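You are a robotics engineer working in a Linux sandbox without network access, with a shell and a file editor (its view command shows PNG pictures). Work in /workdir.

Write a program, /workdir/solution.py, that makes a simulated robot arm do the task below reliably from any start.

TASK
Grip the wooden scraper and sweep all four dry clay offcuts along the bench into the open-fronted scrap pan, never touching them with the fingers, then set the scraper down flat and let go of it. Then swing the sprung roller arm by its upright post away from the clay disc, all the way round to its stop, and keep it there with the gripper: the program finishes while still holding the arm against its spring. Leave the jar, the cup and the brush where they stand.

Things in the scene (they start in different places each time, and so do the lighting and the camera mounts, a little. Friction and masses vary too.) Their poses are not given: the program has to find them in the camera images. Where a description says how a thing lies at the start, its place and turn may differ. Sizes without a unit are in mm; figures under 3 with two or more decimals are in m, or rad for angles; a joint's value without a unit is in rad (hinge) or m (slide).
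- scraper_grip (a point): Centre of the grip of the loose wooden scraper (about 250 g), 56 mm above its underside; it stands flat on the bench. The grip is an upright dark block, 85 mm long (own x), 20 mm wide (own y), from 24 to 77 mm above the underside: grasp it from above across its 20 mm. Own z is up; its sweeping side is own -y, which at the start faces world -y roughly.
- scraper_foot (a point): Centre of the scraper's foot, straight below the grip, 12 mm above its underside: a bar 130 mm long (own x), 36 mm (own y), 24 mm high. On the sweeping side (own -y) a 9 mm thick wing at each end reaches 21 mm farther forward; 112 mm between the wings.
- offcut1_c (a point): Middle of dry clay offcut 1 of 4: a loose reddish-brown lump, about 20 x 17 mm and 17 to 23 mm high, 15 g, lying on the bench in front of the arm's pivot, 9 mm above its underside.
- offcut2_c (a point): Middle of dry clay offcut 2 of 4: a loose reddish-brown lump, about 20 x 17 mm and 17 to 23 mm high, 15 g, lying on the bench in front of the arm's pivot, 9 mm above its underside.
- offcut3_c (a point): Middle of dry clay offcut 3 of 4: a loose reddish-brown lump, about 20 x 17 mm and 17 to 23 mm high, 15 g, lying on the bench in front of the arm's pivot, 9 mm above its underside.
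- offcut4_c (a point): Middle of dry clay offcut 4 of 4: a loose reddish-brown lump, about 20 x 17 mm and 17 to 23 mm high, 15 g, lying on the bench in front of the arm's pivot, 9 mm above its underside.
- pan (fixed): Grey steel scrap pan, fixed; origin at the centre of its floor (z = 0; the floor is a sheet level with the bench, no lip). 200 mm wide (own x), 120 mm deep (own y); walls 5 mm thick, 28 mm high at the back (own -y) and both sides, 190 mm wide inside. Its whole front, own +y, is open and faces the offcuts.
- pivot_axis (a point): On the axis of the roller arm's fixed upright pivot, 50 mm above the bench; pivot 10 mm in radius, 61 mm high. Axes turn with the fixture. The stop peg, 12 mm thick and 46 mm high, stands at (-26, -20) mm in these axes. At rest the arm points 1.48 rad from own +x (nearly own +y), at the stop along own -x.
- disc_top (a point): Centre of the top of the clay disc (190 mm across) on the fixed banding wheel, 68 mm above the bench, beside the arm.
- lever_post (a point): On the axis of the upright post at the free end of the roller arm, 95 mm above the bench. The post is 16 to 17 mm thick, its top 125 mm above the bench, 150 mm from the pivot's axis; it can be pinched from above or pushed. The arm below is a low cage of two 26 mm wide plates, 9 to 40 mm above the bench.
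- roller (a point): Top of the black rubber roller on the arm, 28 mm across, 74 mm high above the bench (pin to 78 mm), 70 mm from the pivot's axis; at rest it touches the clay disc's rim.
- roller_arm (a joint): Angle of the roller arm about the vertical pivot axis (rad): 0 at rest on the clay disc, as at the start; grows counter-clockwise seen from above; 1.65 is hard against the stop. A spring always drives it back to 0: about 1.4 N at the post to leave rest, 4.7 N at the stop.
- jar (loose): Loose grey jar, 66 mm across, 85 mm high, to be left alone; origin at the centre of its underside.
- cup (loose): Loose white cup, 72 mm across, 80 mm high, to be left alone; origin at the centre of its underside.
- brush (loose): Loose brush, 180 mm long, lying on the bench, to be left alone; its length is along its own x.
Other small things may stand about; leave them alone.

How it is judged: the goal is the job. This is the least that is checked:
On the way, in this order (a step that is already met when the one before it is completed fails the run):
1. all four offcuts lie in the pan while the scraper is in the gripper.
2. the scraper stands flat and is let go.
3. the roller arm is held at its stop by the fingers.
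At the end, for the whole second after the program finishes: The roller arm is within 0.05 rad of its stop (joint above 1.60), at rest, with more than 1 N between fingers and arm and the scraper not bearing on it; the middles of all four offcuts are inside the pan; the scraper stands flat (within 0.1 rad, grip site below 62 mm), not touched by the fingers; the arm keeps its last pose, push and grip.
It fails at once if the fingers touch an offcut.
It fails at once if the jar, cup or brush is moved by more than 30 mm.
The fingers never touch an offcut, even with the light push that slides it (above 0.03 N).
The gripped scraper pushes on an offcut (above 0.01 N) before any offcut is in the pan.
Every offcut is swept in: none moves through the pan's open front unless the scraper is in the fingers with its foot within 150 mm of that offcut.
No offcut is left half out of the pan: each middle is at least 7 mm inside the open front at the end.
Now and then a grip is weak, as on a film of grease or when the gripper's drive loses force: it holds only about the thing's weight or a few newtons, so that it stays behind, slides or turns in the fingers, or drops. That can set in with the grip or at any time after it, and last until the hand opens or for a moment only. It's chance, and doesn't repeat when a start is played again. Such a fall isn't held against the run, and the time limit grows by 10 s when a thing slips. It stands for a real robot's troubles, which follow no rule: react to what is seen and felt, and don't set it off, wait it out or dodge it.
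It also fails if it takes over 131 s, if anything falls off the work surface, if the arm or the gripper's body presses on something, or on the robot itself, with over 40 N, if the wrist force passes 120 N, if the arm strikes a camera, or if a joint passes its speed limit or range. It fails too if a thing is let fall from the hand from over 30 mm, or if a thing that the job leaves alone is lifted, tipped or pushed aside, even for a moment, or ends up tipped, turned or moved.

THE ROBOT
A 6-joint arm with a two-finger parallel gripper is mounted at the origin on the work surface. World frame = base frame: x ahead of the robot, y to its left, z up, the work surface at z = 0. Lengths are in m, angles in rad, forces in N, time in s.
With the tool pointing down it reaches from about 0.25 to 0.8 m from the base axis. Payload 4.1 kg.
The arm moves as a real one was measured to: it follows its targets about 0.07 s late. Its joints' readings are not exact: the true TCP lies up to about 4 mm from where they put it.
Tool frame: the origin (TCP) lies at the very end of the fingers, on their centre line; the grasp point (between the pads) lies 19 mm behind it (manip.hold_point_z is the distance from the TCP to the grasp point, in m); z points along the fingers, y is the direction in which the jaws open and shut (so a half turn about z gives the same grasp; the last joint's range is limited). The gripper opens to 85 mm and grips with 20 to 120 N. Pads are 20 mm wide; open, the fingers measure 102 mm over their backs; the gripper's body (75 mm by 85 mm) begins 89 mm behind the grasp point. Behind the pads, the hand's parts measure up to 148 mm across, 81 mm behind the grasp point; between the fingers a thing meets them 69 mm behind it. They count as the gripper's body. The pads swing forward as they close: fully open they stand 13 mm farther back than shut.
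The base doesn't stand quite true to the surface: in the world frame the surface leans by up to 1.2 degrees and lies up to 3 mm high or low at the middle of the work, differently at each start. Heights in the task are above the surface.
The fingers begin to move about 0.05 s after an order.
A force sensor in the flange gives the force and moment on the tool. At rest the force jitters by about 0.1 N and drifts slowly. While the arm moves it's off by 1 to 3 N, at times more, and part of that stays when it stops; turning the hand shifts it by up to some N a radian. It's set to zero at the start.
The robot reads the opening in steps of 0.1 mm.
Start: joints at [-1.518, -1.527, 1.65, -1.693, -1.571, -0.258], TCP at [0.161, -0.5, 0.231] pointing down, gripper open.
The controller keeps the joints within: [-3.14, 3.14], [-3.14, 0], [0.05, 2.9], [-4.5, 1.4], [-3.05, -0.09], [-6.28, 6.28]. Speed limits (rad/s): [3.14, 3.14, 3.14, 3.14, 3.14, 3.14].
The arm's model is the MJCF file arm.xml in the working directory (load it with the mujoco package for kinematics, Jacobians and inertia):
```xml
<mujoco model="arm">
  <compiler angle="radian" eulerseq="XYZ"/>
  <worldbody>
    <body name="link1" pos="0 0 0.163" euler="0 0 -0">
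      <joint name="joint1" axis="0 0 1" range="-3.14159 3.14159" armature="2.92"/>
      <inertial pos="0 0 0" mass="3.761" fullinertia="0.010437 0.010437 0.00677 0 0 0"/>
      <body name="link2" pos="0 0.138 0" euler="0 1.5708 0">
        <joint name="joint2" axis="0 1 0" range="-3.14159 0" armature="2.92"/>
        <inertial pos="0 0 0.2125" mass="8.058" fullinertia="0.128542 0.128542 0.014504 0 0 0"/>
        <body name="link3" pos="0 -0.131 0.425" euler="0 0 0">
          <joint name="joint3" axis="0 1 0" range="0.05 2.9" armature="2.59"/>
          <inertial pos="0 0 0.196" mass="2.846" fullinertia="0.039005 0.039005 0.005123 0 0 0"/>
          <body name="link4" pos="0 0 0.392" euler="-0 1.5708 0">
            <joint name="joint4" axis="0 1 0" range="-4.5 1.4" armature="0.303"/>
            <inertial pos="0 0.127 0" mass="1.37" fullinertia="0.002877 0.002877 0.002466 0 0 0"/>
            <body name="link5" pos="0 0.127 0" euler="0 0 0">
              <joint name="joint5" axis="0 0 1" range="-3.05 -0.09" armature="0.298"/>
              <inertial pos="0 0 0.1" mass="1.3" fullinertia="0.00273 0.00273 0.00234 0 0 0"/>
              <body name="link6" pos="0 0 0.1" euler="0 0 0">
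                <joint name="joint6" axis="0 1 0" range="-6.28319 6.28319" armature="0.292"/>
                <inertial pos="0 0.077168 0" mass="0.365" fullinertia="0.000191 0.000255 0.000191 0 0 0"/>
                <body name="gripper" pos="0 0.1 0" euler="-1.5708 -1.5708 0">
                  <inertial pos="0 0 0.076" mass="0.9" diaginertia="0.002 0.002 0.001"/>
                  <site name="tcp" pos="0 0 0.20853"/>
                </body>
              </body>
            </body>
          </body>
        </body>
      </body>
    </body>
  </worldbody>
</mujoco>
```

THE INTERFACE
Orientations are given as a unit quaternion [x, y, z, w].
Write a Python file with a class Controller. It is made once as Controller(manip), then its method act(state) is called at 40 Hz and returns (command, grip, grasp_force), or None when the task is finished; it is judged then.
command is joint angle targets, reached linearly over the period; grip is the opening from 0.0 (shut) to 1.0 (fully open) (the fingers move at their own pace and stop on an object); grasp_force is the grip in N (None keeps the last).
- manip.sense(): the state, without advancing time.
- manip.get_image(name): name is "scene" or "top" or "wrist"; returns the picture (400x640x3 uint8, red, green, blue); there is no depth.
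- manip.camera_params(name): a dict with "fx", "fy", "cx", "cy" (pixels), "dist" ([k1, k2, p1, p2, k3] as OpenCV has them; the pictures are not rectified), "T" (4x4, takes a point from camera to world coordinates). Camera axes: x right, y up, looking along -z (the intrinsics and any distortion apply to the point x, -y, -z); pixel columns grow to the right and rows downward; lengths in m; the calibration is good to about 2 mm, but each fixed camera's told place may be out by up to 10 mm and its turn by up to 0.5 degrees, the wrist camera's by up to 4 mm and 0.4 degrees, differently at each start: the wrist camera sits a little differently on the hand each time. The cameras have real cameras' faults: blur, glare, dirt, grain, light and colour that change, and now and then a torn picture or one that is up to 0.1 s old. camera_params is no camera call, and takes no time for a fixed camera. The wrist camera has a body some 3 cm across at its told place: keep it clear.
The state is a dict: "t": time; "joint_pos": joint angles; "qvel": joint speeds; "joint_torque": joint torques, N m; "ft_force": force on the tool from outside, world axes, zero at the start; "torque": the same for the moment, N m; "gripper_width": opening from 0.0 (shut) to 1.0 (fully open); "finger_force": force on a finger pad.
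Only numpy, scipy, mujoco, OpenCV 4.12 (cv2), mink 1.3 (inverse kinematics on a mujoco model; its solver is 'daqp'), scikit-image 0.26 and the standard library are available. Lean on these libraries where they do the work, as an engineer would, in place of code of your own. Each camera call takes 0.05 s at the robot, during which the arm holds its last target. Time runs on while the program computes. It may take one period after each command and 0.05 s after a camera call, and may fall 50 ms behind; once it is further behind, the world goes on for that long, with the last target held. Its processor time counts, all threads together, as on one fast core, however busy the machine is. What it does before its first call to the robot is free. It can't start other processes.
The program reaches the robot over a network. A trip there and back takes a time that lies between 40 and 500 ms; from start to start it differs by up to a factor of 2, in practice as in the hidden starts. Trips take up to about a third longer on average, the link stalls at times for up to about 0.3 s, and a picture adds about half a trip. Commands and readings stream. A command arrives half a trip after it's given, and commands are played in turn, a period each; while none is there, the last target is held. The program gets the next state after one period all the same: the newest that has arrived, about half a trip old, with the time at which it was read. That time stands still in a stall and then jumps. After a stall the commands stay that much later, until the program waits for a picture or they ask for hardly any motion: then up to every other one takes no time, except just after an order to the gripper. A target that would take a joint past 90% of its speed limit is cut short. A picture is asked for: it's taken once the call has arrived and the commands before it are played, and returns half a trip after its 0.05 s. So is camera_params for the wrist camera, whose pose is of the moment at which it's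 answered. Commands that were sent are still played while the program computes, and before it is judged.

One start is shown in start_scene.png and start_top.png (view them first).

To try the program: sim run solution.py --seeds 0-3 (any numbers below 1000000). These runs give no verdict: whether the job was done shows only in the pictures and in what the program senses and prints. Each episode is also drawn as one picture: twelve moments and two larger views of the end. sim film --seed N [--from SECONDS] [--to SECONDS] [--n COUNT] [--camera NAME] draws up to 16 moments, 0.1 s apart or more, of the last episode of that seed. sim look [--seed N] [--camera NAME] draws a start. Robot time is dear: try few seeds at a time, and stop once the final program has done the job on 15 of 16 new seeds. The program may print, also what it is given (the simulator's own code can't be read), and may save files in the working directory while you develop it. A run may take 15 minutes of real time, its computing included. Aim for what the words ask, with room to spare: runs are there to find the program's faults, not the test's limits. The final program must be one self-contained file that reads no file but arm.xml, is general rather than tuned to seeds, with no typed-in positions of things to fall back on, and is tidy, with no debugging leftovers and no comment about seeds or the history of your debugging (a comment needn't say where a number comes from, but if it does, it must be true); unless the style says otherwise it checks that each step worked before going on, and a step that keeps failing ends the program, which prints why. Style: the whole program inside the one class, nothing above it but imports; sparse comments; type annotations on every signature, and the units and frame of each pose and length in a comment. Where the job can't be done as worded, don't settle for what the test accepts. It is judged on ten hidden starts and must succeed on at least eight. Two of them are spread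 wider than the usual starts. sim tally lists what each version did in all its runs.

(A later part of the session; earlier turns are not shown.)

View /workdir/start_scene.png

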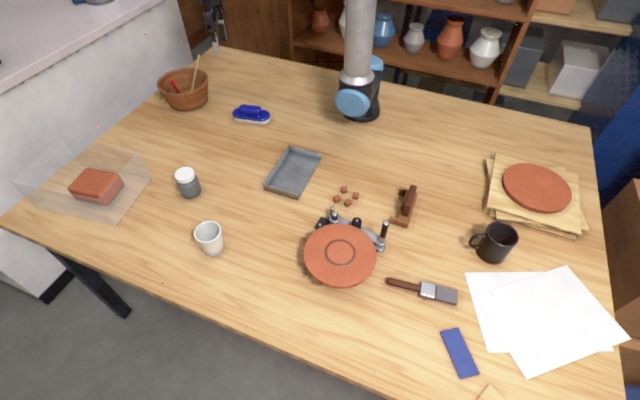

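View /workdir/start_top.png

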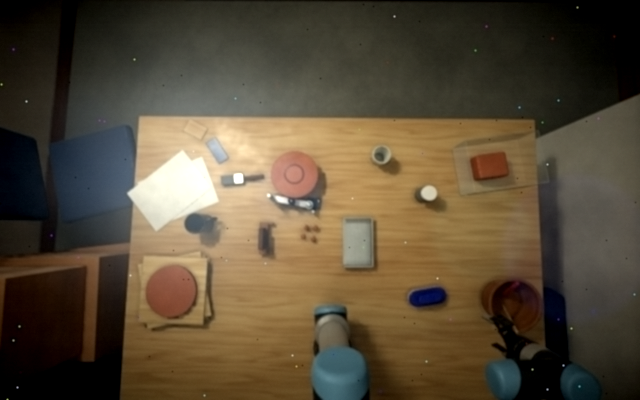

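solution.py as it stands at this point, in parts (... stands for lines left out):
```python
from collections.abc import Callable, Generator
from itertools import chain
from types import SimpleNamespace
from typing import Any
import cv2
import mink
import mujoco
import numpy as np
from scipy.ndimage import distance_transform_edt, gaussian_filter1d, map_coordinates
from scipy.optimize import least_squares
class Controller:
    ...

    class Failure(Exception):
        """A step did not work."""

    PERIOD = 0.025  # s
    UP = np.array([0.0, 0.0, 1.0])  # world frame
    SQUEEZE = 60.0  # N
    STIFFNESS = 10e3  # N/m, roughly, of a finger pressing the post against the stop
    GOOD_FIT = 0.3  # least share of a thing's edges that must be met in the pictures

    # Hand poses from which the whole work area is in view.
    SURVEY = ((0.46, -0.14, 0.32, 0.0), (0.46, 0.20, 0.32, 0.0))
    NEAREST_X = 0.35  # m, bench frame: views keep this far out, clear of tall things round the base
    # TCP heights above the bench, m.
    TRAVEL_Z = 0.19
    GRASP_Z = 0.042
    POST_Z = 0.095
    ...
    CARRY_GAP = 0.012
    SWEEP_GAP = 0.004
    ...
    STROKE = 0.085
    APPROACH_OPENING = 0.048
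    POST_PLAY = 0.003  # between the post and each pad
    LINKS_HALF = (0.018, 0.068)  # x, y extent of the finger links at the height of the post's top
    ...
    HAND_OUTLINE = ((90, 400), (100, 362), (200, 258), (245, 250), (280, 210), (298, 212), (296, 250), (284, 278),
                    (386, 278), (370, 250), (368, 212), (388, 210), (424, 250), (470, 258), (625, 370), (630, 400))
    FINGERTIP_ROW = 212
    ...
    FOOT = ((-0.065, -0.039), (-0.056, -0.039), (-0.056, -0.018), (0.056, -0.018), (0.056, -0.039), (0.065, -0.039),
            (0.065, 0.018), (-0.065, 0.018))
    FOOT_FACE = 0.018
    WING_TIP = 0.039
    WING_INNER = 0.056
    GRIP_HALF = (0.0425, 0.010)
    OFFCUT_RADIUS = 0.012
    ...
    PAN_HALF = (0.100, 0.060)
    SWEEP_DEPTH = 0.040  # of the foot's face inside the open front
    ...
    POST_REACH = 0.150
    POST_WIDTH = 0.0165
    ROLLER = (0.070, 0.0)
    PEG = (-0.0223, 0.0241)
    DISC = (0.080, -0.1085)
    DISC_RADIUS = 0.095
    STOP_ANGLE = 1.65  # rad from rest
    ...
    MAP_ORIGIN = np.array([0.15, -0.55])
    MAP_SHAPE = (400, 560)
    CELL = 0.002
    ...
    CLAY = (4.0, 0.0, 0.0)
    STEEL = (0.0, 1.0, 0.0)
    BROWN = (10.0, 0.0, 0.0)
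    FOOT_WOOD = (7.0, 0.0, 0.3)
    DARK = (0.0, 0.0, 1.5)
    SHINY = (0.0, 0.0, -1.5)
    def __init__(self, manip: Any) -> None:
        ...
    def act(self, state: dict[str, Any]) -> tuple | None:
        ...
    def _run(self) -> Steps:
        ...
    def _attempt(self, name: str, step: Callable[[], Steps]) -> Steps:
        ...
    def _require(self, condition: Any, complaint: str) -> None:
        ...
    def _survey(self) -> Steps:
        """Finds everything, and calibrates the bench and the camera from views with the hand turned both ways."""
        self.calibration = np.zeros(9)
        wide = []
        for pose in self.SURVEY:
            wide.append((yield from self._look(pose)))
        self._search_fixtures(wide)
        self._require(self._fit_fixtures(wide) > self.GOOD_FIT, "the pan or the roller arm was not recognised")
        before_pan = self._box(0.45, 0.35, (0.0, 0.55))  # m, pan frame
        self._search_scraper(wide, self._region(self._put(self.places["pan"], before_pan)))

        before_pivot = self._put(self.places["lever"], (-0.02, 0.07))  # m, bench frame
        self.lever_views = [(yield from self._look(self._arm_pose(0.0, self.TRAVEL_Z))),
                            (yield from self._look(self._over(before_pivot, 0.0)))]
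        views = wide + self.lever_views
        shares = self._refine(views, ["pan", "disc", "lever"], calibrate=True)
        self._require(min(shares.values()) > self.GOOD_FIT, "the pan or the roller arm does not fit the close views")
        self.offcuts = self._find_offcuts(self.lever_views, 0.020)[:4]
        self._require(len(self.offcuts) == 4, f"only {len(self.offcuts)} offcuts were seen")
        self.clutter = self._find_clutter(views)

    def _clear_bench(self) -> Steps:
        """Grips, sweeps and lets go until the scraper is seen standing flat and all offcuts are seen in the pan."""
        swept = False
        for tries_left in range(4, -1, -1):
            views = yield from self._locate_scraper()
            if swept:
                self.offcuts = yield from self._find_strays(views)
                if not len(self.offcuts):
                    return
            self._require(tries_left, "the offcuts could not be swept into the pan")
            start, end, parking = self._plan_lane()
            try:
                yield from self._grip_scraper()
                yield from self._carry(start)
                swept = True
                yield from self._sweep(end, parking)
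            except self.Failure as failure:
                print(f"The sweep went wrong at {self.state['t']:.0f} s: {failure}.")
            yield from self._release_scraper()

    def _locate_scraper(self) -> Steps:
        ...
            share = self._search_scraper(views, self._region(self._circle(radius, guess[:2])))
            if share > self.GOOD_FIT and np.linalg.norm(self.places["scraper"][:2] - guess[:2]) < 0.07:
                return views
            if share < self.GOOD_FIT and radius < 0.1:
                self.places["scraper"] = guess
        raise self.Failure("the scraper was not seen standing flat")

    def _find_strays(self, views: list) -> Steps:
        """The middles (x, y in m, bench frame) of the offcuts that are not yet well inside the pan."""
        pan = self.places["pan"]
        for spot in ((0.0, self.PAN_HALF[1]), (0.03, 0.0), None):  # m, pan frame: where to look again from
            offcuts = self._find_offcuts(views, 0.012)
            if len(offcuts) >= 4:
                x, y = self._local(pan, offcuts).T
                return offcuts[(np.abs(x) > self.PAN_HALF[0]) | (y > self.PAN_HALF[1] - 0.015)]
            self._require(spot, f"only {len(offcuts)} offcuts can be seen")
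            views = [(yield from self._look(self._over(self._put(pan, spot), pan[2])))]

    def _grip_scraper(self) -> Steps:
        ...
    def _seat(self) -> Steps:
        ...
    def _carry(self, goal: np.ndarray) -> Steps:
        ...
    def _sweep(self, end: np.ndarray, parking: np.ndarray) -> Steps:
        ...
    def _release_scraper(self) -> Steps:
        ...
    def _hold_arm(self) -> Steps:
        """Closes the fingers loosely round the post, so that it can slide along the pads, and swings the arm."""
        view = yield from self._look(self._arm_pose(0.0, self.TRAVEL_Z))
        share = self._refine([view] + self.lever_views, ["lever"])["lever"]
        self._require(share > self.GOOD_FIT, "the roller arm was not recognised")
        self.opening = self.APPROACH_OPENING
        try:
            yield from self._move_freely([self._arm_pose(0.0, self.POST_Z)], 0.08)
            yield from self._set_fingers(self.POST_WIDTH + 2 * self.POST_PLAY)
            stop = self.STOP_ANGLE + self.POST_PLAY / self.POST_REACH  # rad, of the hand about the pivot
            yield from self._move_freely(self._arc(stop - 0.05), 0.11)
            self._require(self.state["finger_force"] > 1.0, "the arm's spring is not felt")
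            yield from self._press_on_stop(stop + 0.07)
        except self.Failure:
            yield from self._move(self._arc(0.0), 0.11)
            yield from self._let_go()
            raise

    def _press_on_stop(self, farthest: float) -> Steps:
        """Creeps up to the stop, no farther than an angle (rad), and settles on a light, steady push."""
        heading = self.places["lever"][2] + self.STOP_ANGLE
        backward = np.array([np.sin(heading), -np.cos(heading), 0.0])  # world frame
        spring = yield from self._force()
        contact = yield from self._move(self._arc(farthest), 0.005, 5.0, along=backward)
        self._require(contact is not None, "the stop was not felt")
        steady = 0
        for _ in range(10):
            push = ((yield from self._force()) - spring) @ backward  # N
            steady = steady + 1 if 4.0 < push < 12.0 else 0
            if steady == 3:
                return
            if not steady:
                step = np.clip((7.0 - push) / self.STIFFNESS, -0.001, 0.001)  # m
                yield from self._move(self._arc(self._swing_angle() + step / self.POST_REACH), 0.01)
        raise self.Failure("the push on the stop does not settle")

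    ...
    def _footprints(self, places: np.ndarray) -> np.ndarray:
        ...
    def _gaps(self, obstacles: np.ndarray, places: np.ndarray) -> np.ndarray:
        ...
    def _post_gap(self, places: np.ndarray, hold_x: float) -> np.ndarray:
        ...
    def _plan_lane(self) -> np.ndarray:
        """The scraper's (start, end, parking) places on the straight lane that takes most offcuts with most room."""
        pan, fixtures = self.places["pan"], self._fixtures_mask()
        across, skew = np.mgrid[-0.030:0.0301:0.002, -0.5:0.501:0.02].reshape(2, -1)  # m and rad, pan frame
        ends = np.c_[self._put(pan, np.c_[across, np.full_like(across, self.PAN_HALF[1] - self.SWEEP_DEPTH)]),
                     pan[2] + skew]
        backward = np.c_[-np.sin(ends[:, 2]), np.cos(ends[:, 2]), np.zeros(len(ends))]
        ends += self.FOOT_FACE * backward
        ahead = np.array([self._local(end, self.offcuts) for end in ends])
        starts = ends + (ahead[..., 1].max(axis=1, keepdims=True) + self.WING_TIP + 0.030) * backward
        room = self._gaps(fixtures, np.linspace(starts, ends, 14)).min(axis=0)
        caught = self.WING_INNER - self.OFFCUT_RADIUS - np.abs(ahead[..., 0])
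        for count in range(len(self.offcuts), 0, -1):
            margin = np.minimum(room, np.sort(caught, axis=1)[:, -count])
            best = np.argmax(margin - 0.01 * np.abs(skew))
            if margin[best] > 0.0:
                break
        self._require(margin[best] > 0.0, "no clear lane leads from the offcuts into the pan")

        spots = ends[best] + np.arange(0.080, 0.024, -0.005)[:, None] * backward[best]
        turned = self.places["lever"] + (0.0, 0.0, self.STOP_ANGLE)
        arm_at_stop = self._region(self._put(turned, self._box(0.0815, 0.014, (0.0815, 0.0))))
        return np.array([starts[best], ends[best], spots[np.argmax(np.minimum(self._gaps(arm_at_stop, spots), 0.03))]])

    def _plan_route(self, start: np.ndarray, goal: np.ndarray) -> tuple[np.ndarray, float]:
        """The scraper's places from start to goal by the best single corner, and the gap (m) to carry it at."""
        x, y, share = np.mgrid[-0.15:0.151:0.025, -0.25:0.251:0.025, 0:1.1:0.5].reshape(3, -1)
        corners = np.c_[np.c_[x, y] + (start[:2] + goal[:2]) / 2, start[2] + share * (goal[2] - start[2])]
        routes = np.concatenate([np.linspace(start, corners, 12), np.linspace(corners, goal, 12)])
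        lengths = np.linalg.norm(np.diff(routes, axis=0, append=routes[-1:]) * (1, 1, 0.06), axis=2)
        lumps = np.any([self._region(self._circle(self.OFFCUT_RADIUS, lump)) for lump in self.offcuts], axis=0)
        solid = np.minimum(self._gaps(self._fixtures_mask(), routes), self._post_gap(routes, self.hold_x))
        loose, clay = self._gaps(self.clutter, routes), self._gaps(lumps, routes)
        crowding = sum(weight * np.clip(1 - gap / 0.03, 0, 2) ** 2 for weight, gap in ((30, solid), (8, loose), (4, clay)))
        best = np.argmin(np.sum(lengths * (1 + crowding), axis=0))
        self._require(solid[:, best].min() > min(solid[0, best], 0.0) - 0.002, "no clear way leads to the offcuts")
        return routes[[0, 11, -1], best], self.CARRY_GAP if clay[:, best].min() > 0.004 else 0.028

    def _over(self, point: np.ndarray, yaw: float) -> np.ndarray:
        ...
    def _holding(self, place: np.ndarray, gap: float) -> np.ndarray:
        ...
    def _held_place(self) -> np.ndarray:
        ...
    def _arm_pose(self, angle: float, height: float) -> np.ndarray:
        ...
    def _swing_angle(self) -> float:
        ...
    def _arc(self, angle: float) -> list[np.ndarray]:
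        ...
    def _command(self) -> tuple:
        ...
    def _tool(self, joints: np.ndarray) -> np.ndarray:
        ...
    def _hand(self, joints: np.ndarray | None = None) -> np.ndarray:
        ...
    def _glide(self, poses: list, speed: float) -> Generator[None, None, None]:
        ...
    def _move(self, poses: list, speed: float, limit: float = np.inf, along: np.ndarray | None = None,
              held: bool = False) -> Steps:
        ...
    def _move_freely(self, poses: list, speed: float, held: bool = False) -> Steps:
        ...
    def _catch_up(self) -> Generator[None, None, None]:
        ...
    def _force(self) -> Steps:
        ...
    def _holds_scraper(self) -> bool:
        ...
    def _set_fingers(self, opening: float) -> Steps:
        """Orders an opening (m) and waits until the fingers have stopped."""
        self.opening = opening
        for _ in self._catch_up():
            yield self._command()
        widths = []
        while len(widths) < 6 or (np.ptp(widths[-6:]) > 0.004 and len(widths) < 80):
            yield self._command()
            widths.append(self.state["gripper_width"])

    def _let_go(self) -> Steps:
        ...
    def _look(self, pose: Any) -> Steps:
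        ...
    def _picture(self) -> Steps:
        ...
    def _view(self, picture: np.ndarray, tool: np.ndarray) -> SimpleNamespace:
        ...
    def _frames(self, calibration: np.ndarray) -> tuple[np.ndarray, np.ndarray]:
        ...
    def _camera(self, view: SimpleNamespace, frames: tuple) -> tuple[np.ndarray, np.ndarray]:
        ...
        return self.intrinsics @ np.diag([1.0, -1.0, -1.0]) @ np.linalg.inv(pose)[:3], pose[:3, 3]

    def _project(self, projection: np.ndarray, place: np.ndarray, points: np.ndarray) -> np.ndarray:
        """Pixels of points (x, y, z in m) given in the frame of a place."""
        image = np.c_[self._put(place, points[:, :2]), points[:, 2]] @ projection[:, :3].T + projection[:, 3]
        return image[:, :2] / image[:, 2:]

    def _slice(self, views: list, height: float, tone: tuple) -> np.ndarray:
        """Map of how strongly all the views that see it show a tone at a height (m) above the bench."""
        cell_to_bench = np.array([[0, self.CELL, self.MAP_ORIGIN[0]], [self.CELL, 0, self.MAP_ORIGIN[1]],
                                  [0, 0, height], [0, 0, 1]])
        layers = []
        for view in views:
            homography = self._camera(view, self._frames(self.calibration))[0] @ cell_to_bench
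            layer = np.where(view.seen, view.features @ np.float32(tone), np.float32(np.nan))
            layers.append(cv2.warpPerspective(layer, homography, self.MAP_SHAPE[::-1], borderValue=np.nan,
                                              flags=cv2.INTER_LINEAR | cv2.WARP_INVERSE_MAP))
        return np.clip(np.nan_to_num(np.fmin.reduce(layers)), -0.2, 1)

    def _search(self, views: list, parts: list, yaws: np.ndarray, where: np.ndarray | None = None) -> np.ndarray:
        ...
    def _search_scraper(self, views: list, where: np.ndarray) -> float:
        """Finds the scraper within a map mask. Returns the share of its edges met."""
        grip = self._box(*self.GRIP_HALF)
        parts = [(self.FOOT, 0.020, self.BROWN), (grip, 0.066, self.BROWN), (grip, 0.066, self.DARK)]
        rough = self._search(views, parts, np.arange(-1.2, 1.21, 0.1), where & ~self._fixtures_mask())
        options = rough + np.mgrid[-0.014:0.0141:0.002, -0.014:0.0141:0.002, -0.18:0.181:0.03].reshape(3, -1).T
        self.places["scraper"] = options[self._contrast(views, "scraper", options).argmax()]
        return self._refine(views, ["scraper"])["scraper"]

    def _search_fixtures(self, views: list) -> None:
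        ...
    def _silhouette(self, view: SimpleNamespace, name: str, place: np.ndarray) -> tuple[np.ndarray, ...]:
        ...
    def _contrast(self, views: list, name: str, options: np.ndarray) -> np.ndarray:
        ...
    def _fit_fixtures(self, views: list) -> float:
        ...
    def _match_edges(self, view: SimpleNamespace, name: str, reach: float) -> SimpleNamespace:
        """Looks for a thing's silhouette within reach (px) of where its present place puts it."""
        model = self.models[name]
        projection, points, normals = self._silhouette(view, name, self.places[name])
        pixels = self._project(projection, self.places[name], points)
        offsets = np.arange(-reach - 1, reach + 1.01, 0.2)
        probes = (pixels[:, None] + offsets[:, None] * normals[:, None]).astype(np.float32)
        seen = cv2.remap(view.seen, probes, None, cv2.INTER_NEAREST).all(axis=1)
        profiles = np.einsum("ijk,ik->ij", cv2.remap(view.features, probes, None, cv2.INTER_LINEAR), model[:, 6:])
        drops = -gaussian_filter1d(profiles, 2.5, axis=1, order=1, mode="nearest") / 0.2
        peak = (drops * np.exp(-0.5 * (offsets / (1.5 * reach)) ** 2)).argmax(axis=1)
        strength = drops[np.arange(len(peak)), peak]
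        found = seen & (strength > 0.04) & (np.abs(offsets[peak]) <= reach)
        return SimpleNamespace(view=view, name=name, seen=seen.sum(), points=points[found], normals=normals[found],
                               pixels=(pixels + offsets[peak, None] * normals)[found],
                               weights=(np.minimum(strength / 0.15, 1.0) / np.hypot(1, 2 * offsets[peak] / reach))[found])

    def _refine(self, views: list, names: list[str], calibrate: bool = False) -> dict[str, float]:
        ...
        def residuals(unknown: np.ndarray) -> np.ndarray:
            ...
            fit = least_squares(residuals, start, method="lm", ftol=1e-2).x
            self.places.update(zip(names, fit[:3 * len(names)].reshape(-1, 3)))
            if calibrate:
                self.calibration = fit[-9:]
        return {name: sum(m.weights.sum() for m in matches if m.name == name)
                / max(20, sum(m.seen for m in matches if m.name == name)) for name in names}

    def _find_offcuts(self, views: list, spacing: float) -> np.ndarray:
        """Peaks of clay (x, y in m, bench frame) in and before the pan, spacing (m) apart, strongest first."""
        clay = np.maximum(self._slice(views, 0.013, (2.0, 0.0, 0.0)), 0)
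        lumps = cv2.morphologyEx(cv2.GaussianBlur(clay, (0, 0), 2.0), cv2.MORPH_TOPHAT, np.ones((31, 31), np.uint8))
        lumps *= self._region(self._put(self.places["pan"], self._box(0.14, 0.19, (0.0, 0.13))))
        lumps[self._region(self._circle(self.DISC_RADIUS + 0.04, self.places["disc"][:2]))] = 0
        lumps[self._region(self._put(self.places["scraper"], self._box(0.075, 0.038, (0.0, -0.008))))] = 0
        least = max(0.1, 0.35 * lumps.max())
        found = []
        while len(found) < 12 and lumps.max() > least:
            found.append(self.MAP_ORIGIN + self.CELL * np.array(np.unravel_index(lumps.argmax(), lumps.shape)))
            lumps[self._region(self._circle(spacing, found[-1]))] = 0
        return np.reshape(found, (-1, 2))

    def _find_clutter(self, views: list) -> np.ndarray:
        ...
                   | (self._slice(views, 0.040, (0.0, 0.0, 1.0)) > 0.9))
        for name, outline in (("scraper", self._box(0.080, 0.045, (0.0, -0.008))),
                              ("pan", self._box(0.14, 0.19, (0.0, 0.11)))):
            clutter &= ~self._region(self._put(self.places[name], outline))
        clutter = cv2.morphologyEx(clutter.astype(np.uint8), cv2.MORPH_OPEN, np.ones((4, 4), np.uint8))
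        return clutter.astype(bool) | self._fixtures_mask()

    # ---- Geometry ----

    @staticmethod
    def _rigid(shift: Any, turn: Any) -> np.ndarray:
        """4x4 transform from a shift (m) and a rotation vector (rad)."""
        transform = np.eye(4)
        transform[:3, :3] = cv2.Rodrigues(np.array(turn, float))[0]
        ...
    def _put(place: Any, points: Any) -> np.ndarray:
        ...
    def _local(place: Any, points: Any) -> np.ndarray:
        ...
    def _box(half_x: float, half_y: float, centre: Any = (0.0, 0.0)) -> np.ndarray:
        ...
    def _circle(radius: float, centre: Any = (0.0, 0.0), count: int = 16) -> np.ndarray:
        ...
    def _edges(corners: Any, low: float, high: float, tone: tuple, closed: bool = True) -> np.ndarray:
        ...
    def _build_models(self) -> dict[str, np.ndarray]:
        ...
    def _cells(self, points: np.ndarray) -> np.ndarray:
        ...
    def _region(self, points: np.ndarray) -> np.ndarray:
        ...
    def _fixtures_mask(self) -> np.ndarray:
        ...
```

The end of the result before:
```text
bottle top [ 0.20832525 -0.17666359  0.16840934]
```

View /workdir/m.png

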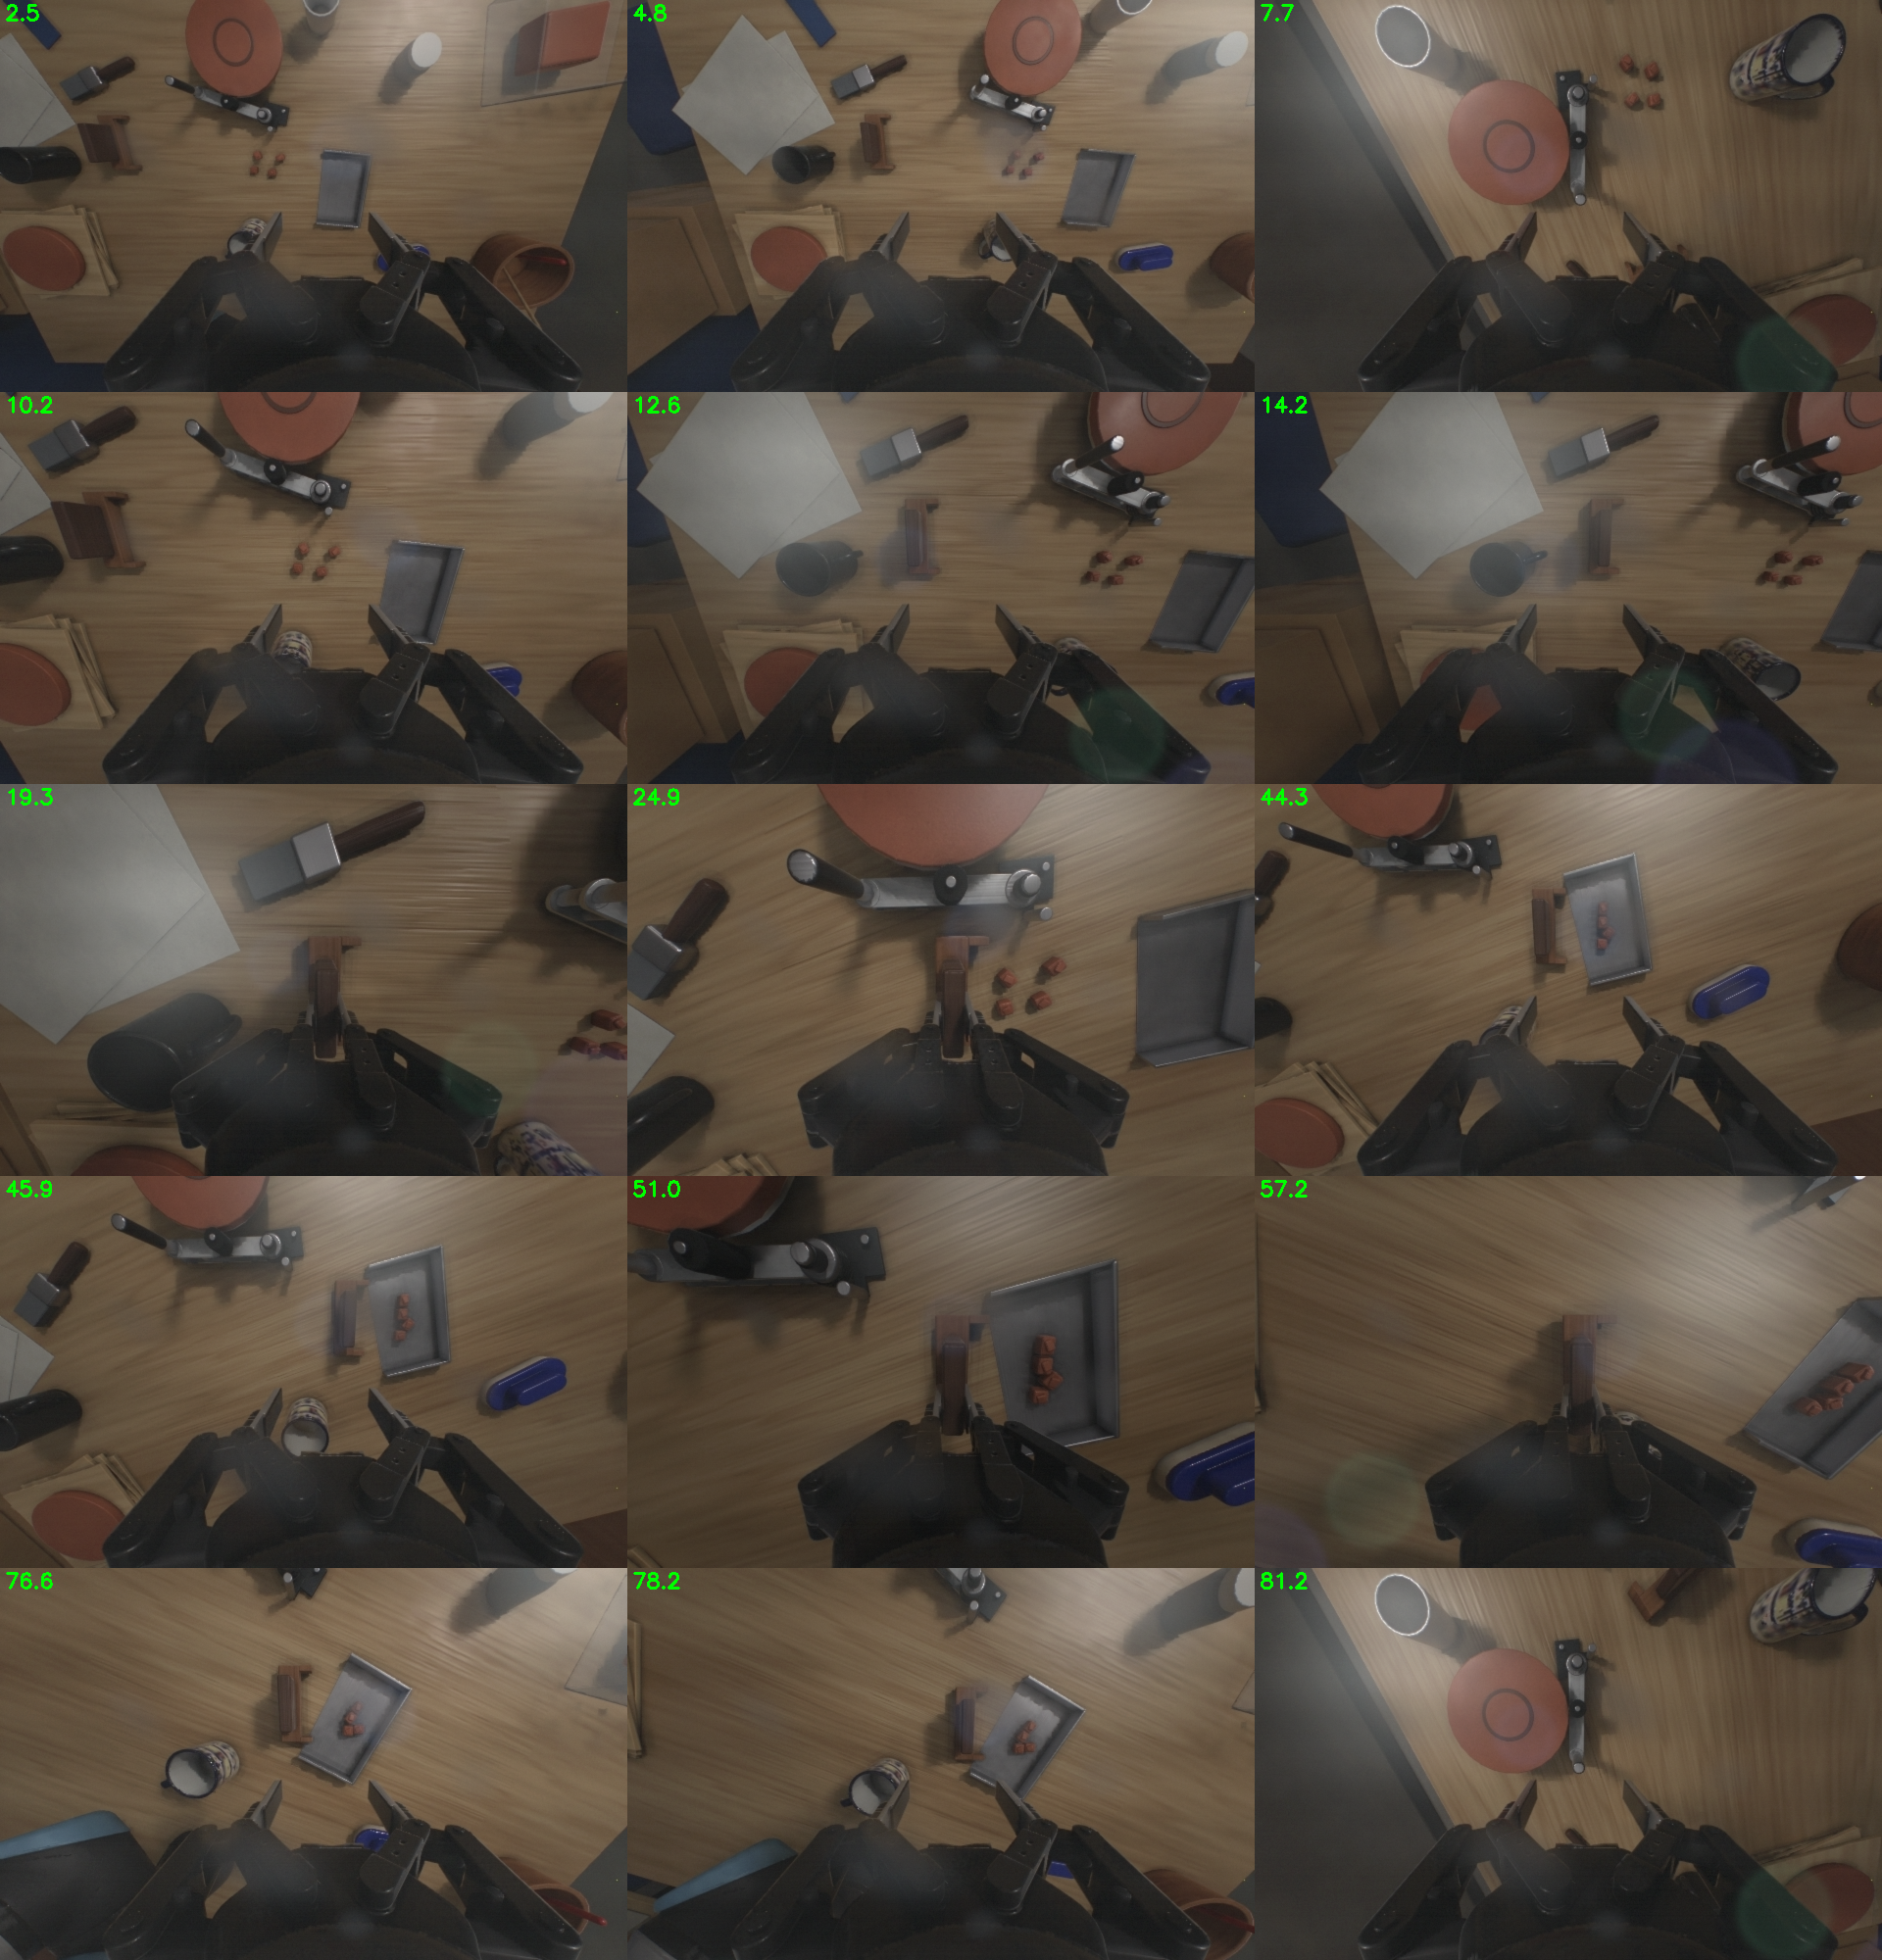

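```bash
cd /workdir; cat > off4.py <<'E'
import numpy as np,cv2,pickle,sys
from solution import Controller as C
np.set_printoptions(precision=4,suppress=True,linewidth=200)
def load(sd):
    L=pickle.load(open(f'data/e{sd}.pkl','rb')); s=C(None); s.intrinsics=L['K']; s.distortion=np.zeros(5); s.told_mount=L['mount']; s.calibration=L['cal']; s.places=dict(L['places']); s.clutter=L['clutter']
    return s,L
def draw(s,v,im,name,half=50,k=3):
    P,pts,n=s._silhouette(v,name,s.places[name]); px=s._project(P,s.places[name],pts)
    c=s._project(P,s.places[name],np.array([[0,0,.03]]))[0]
    M=np.array([[k,0,k*(half-c[0])],[0,k,k*(half-c[1])]]); out=[]
    for I in [cv2.convertScaleAbs(im[:,:,::-1].copy(),alpha=1.4), cv2.cvtColor(np.clip(v.features@np.float32(s.FOOT_WOOD)*200+80,0,255).astype(np.uint8),cv2.COLOR_GRAY2BGR)]:
        o=cv2.warpAffine(I,M,(2*half*k,)*2,flags=cv2.INTER_CUBIC)
        for p in px: cv2.circle(o,tuple(np.round(M@np.r_[p,1]).astype(int)),1,(0,255,0),-1)
        out.append(o)
    return np.hstack(out)
if __name__=='__main__':
    rows=[]
    for sd in sys.argv[1:]:
        s,L=load(sd)
        for n,t,r,pl in L['ev']:
            if n!='_locate_scraper': continue
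            P=[p for p in L['pics'] if p[2]<=t][-2:]; V=[s._view(p[0],p[1]) for p in P]
            q=s._search_scraper(V,s._region(s._circle(.06,pl['scraper'][:2]))); print(sd,t,round(q,2),s.places['scraper'],pl['scraper'])
            rows.append(np.hstack([draw(s,v,p[0],'scraper') for v,p in zip(V,P)]))
    cv2.imwrite('m.png',np.vstack(rows))
E
python off4.py 28 14
```

View /workdir/m.png

```text
28 14.6667 0.35 [0.538  0.3838 0.0212] [0.538  0.3838 0.0212]
28 46.3917 0.34 [ 0.4405 -0.0763 -0.3488] [ 0.4405 -0.0763 -0.3488]
28 78.7167 0.52 [ 0.4052 -0.0781  0.371 ] [ 0.4052 -0.0781  0.371 ]
14 14.675 0.51 [0.5398 0.3264 0.0391] [0.5398 0.3264 0.0391]
14 48.025 0.58 [ 0.4661 -0.01    0.1986] [ 0.4661 -0.01    0.1986]
```

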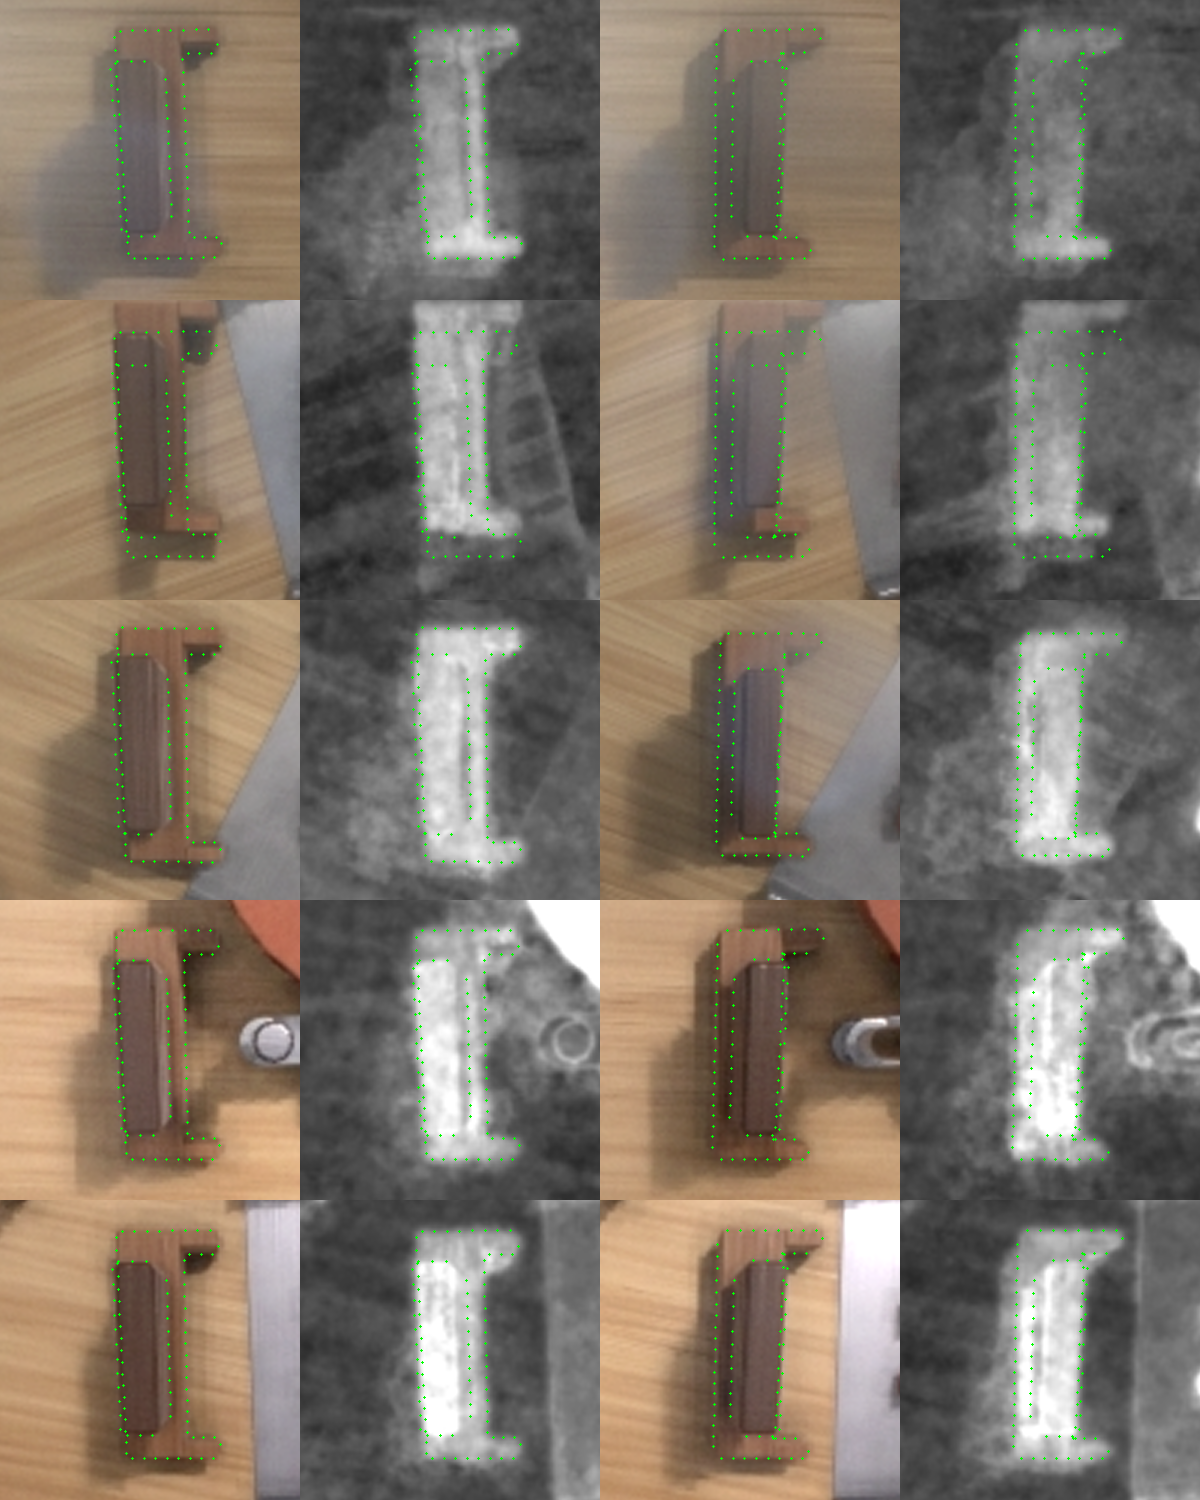

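```bash
cd /workdir; cat > t.py <<'E'
from off4 import *
s,L=load(28)
P=[p for p in L['pics'] if p[2]<=46.4][-2:]; V=[s._view(p[0],p[1]) for p in P]
true=np.array([0.4537,-0.0824,-0.3508])
grip=s._box(*s.GRIP_HALF)
for parts in ([(s.FOOT,.02,s.BROWN),(grip,.066,s.BROWN),(grip,.066,s.DARK)],[(s.FOOT,.02,s.BROWN)],[(grip,.066,s.DARK)],[(grip,.066,s.BROWN)]):
  r=s._search(V,parts,np.arange(-1.2,1.21,.1),s._region(s._circle(.06,true[:2]))); print(s._local(true,r[:2]),r[2])
o=np.array([(*s._put(true,(d,0)),true[2]) for d in np.arange(-.02,.021,.002)]); print(s._contrast(V,'scraper',o).round(1))
s.places['scraper']=true; print(s._refine(V,['scraper']),s.places['scraper'])
E
python t.py
```

```text
[-0.0251 -0.0003] -0.29999999999999916
[0.0001 0.0005] -0.29999999999999916
[-0.0303  0.0021] -0.29999999999999916
[-0.0125  0.0001] -0.29999999999999916
[20.2 20.  20.3 20.5 20.1 19.3 19.4 21.5 24.3 27.8 30.7 29.7 26.3 23.1 21.8 20.4 19.1 19.2 18.7 17.7 17.1]
{'scraper': np.float64(0.48843175283044893)} [ 0.4543 -0.0817 -0.3598]
```

```bash
cd /workdir; rm part_*.py off.py off2.py; python - <<'E'
s=open('solution.py').read()
def rep(a,b):
    global s
    assert s.count(a)==1,(a,s.count(a)); s=s.replace(a,b)
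rep('''        options = rough + np.mgrid[-0.014:0.0141:0.002, -0.014:0.0141:0.002, -0.18:0.181:0.03].reshape(3, -1).T
''','''        grid = np.mgrid[-0.036:0.0361:0.002, -0.012:0.0121:0.002, -0.18:0.181:0.03].reshape(3, -1).T  # m and rad
        options = np.c_[self._put(rough, grid[:, :2]), rough[2] + grid[:, 2]]
''')
a=s.index("    def _find_offcuts"); b=s.index("    # ---- Geometry")
s=s[:a]+'''    def _find_offcuts(self, views: list, where: np.ndarray, spacing: float) -> np.ndarray:
        """Peaks of clay (x, y in m, bench frame) within a map mask, spacing (m) apart, strongest first."""
        clay = np.maximum(self._slice(views, 0.013, (2.0, 0.0, 0.0)), 0)
        clay *= self._slice(views, 0.013, (0.0, -1.0, 0.0), floor=-1.0) > -0.6
        lumps = cv2.morphologyEx(cv2.GaussianBlur(clay, (0, 0), 2.0), cv2.MORPH_TOPHAT, np.ones((31, 31), np.uint8))
        lumps *= where & ~self._region(self._circle(self.DISC_RADIUS + 0.04, self.places["disc"][:2]))
        lumps[self._region(self._put(self.places["scraper"], self._box(0.075, 0.038, (0.0, -0.008))))] = 0
        least = max(0.1, 0.35 * lumps.max())
        found = []
        while len(found) < 16 and lumps.max() > least:
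            found.append(self.MAP_ORIGIN + self.CELL * np.array(np.unravel_index(lumps.argmax(), lumps.shape)))
            lumps[self._region(self._circle(spacing, found[-1]))] = 0
        return np.reshape(found, (-1, 2))

    def _find_clutter(self, views: list) -> np.ndarray:
        """Map mask of the things that have no part in the job."""
        clutter = ((self._slice(views, 0.010, self.STEEL) > 0.6) | (self._slice(views, 0.010, self.BROWN) > 0.6)
                   | (self._slice(views, 0.040, (0.0, 0.0, 0.5)) > 0.6))
        clutter &= distance_transform_edt(~(self._fixtures_mask() | self._offcuts_mask())) * self.CELL > 0.025
        for name, outline in (("scraper", self._box(0.080, 0.045, (0.0, -0.008))), ("pan", self._box(0.115, 0.075))):
            clutter &= ~self._region(self._put(self.places[name], outline))
        return cv2.morphologyEx(clutter.astype(np.uint8), cv2.MORPH_OPEN, np.ones((4, 4), np.uint8)).astype(bool)

'''+s[b:]
rep("def _slice(self, views: list, height: float, tone: tuple) -> np.ndarray:","def _slice(self, views: list, height: float, tone: tuple, floor: float = -0.2) -> np.ndarray:")
rep("np.fmin.reduce(layers)), -0.2, 1)","np.fmin.reduce(layers)), floor, 1)")
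s=s.rstrip()+'''

    def _offcuts_mask(self) -> np.ndarray:
        return np.any([self._region(self._circle(self.OFFCUT_RADIUS, middle)) for middle in self.offcuts], axis=0)
'''
rep('''        lumps = np.any([self._region(self._circle(self.OFFCUT_RADIUS, lump)) for lump in self.offcuts], axis=0)
''','')
rep("self._gaps(lumps, routes)","self._gaps(self._offcuts_mask(), routes)")
rep('''        crowding = sum(weight * np.clip(1 - gap / 0.03, 0, 2) ** 2 for weight, gap in ((30, solid), (8, loose), (4, clay)))
''','''        crowding = sum(weight * np.clip(1 - gap / 0.03, 0, 2) ** 2
                       for weight, gap in ((30, solid), (20, loose), (4, clay)))
''')
rep('''pan, fixtures = self.places["pan"], self._fixtures_mask()''','''pan = self.places["pan"]''')
rep("self._gaps(fixtures, np.linspace","self._gaps(self._fixtures_mask() | self.clutter, np.linspace")
rep('''        self.offcuts = self._find_offcuts(self.lever_views, 0.020)[:4]
''','''        near_pan = self._region(self._put(self.places["pan"], self._box(0.14, 0.15, (0.0, 0.21))))
        self.offcuts = self._find_offcuts(self.lever_views, near_pan, 0.020)[:4]
''')
rep('''        swept = False
''','''        swept = np.zeros(self.MAP_SHAPE, bool)  # where offcuts may have been pushed to
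''')
rep('''            if swept:
                self.offcuts = yield from self._find_strays(views)''','''            if swept.any():
                self.offcuts = yield from self._find_strays(views, swept)''')
rep('''                swept = True
''','''                half = np.linalg.norm(end[:2] - start[:2]) / 2 + 0.04  # m
                swept |= self._region(self._put((start + end) / 2, self._box(0.095, half, (0.0, -0.05))))
''')
rep('''views: list) -> Steps:
        """The middles (x, y in m, bench frame) of the offcuts that are not yet well inside the pan."""
        pan = self.places["pan"]
''','''views: list, swept: np.ndarray) -> Steps:
        """The middles (x, y in m, bench frame) of the offcuts in a map mask that are not yet well inside the pan."""
        pan = self.places["pan"]
        where = swept & (distance_transform_edt(~self.clutter) * self.CELL > 0.02)
''')
rep("self._find_offcuts(views, 0.012)","self._find_offcuts(views, where, 0.012)")
rep("< 0.0045","< 0.0055")
rep("STIFFNESS = 10e3","STIFFNESS = 5e3")
rep('''            yield from self._move_freely(self._arc(stop - 0.05), 0.11)
''','''            blocked = yield from self._move(self._arc(stop - 0.04), 0.11, 30.0)
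            self._require(blocked is None, "the arm is blocked before its stop")
''')
rep("stop + 0.07","stop + 0.09"); rep("self._arc(farthest), 0.005","self._arc(farthest), 0.007")
rep('''        widths = []
        while len(widths) < 6 or (np.ptp(widths[-6:]) > 0.004 and len(widths) < 80):
            yield self._command()
            widths.append(self.state["gripper_width"])
''','''        widths = {}  # by the time of reading, which stands still while the link stalls
        while len(widths) < 6 or (np.ptp(list(widths.values())[-6:]) > 0.004 and len(widths) < 80):
            yield self._command()
            widths[self.state["t"]] = self.state["gripper_width"]
''')
rep("strength > 0.04","strength > 0.03"); rep("strength / 0.15","strength / 0.10")
open('solution.py','w').write(s)
E
cat > t.py <<'E'
from off4 import *
for sd in (28,14):
    s,L=load(sd); V=[s._view(p[0],p[1]) for p in L['pics']]; s.places=dict([e for e in L['ev'] if e[0]=='_survey'][0][3])
    s.offcuts=s._find_offcuts(V[2:4],s._region(s._put(s.places["pan"], s._box(0.14, 0.15, (0.0, 0.21)))),.02); print(s._local(s.places['pan'],s.offcuts).ravel())
    s.clutter=s._find_clutter(V[:4]); print(s._plan_lane().ravel()); cv2.imwrite(f'c{sd}.png',(s.clutter*255+s._fixtures_mask()*100).clip(0,255).astype(np.uint8)[::-1,::-1])
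    s.places=dict([e for e in L['ev'] if e[0]=='_find_strays'][0][3])
    print(s._local(s.places['pan'],s._find_offcuts(V[8:10],s._region(s._put(s.places["pan"], s._box(0.16, 0.2, (0.0, 0.13)))),.012)).ravel())
    # share at wrong places
    for c in [(.3,.03),(.65,.4),(.5,.55),(.4,.2),(.45,-.2)]:
        print(c,round(s._search_scraper(V[4:6],s._region(s._circle(.05,c))),2),end='; ')
    print()
E
python t.py; python off4.py 28 14
```

```text
[0.0272 0.1905 0.0281 0.2369 0.0657 0.1706 0.0652 0.2289]
[ 0.5189  0.0955 -0.3508  0.4263 -0.1575 -0.3508  0.4537 -0.0824 -0.3508]
[-0.0302  0.0191 -0.0123  0.003   0.0092  0.0094 -0.1388  0.2183  0.0339  0.0041]
(0.3, 0.03) 0.28; (0.65, 0.4) 0.23; (0.5, 0.55) 0.14; (0.4, 0.2) 0.04; (0.45, -0.2) 0.13; 
[-0.0134  0.1837  0.0297  0.1835 -0.0108  0.2366  0.0309  0.2388]
[ 0.4287  0.1769  0.1993  0.4824 -0.0887  0.1993  0.4665 -0.0103  0.1993]
[-0.0222  0.0129  0.0235 -0.0023 -0.0236 -0.0012  0.0205  0.0107 -0.0182 -0.0128  0.0134 -0.0102 -0.0322 -0.0114 -0.0119  0.0042 -0.0338  0.0075  0.0336  0.0055  0.0104  0.0029]
(0.3, 0.03) 0.06; (0.65, 0.4) 0.24; (0.5, 0.55) 0.02; (0.4, 0.2) 0.2; (0.45, -0.2) 0.26; 
28 14.6667 0.53 [0.539  0.3837 0.0152] [0.538  0.3838 0.0212]
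28 46.3917 0.6 [ 0.4545 -0.0817 -0.3606] [ 0.4405 -0.0763 -0.3488]
28 78.7167 0.63 [ 0.405  -0.0783  0.3803] [ 0.4052 -0.0781  0.371 ]
14 14.675 0.6 [0.54   0.3264 0.0381] [0.5398 0.3264 0.0391]
14 48.025 0.66 [ 0.4661 -0.01    0.1967] [ 0.4661 -0.01    0.1986]
```

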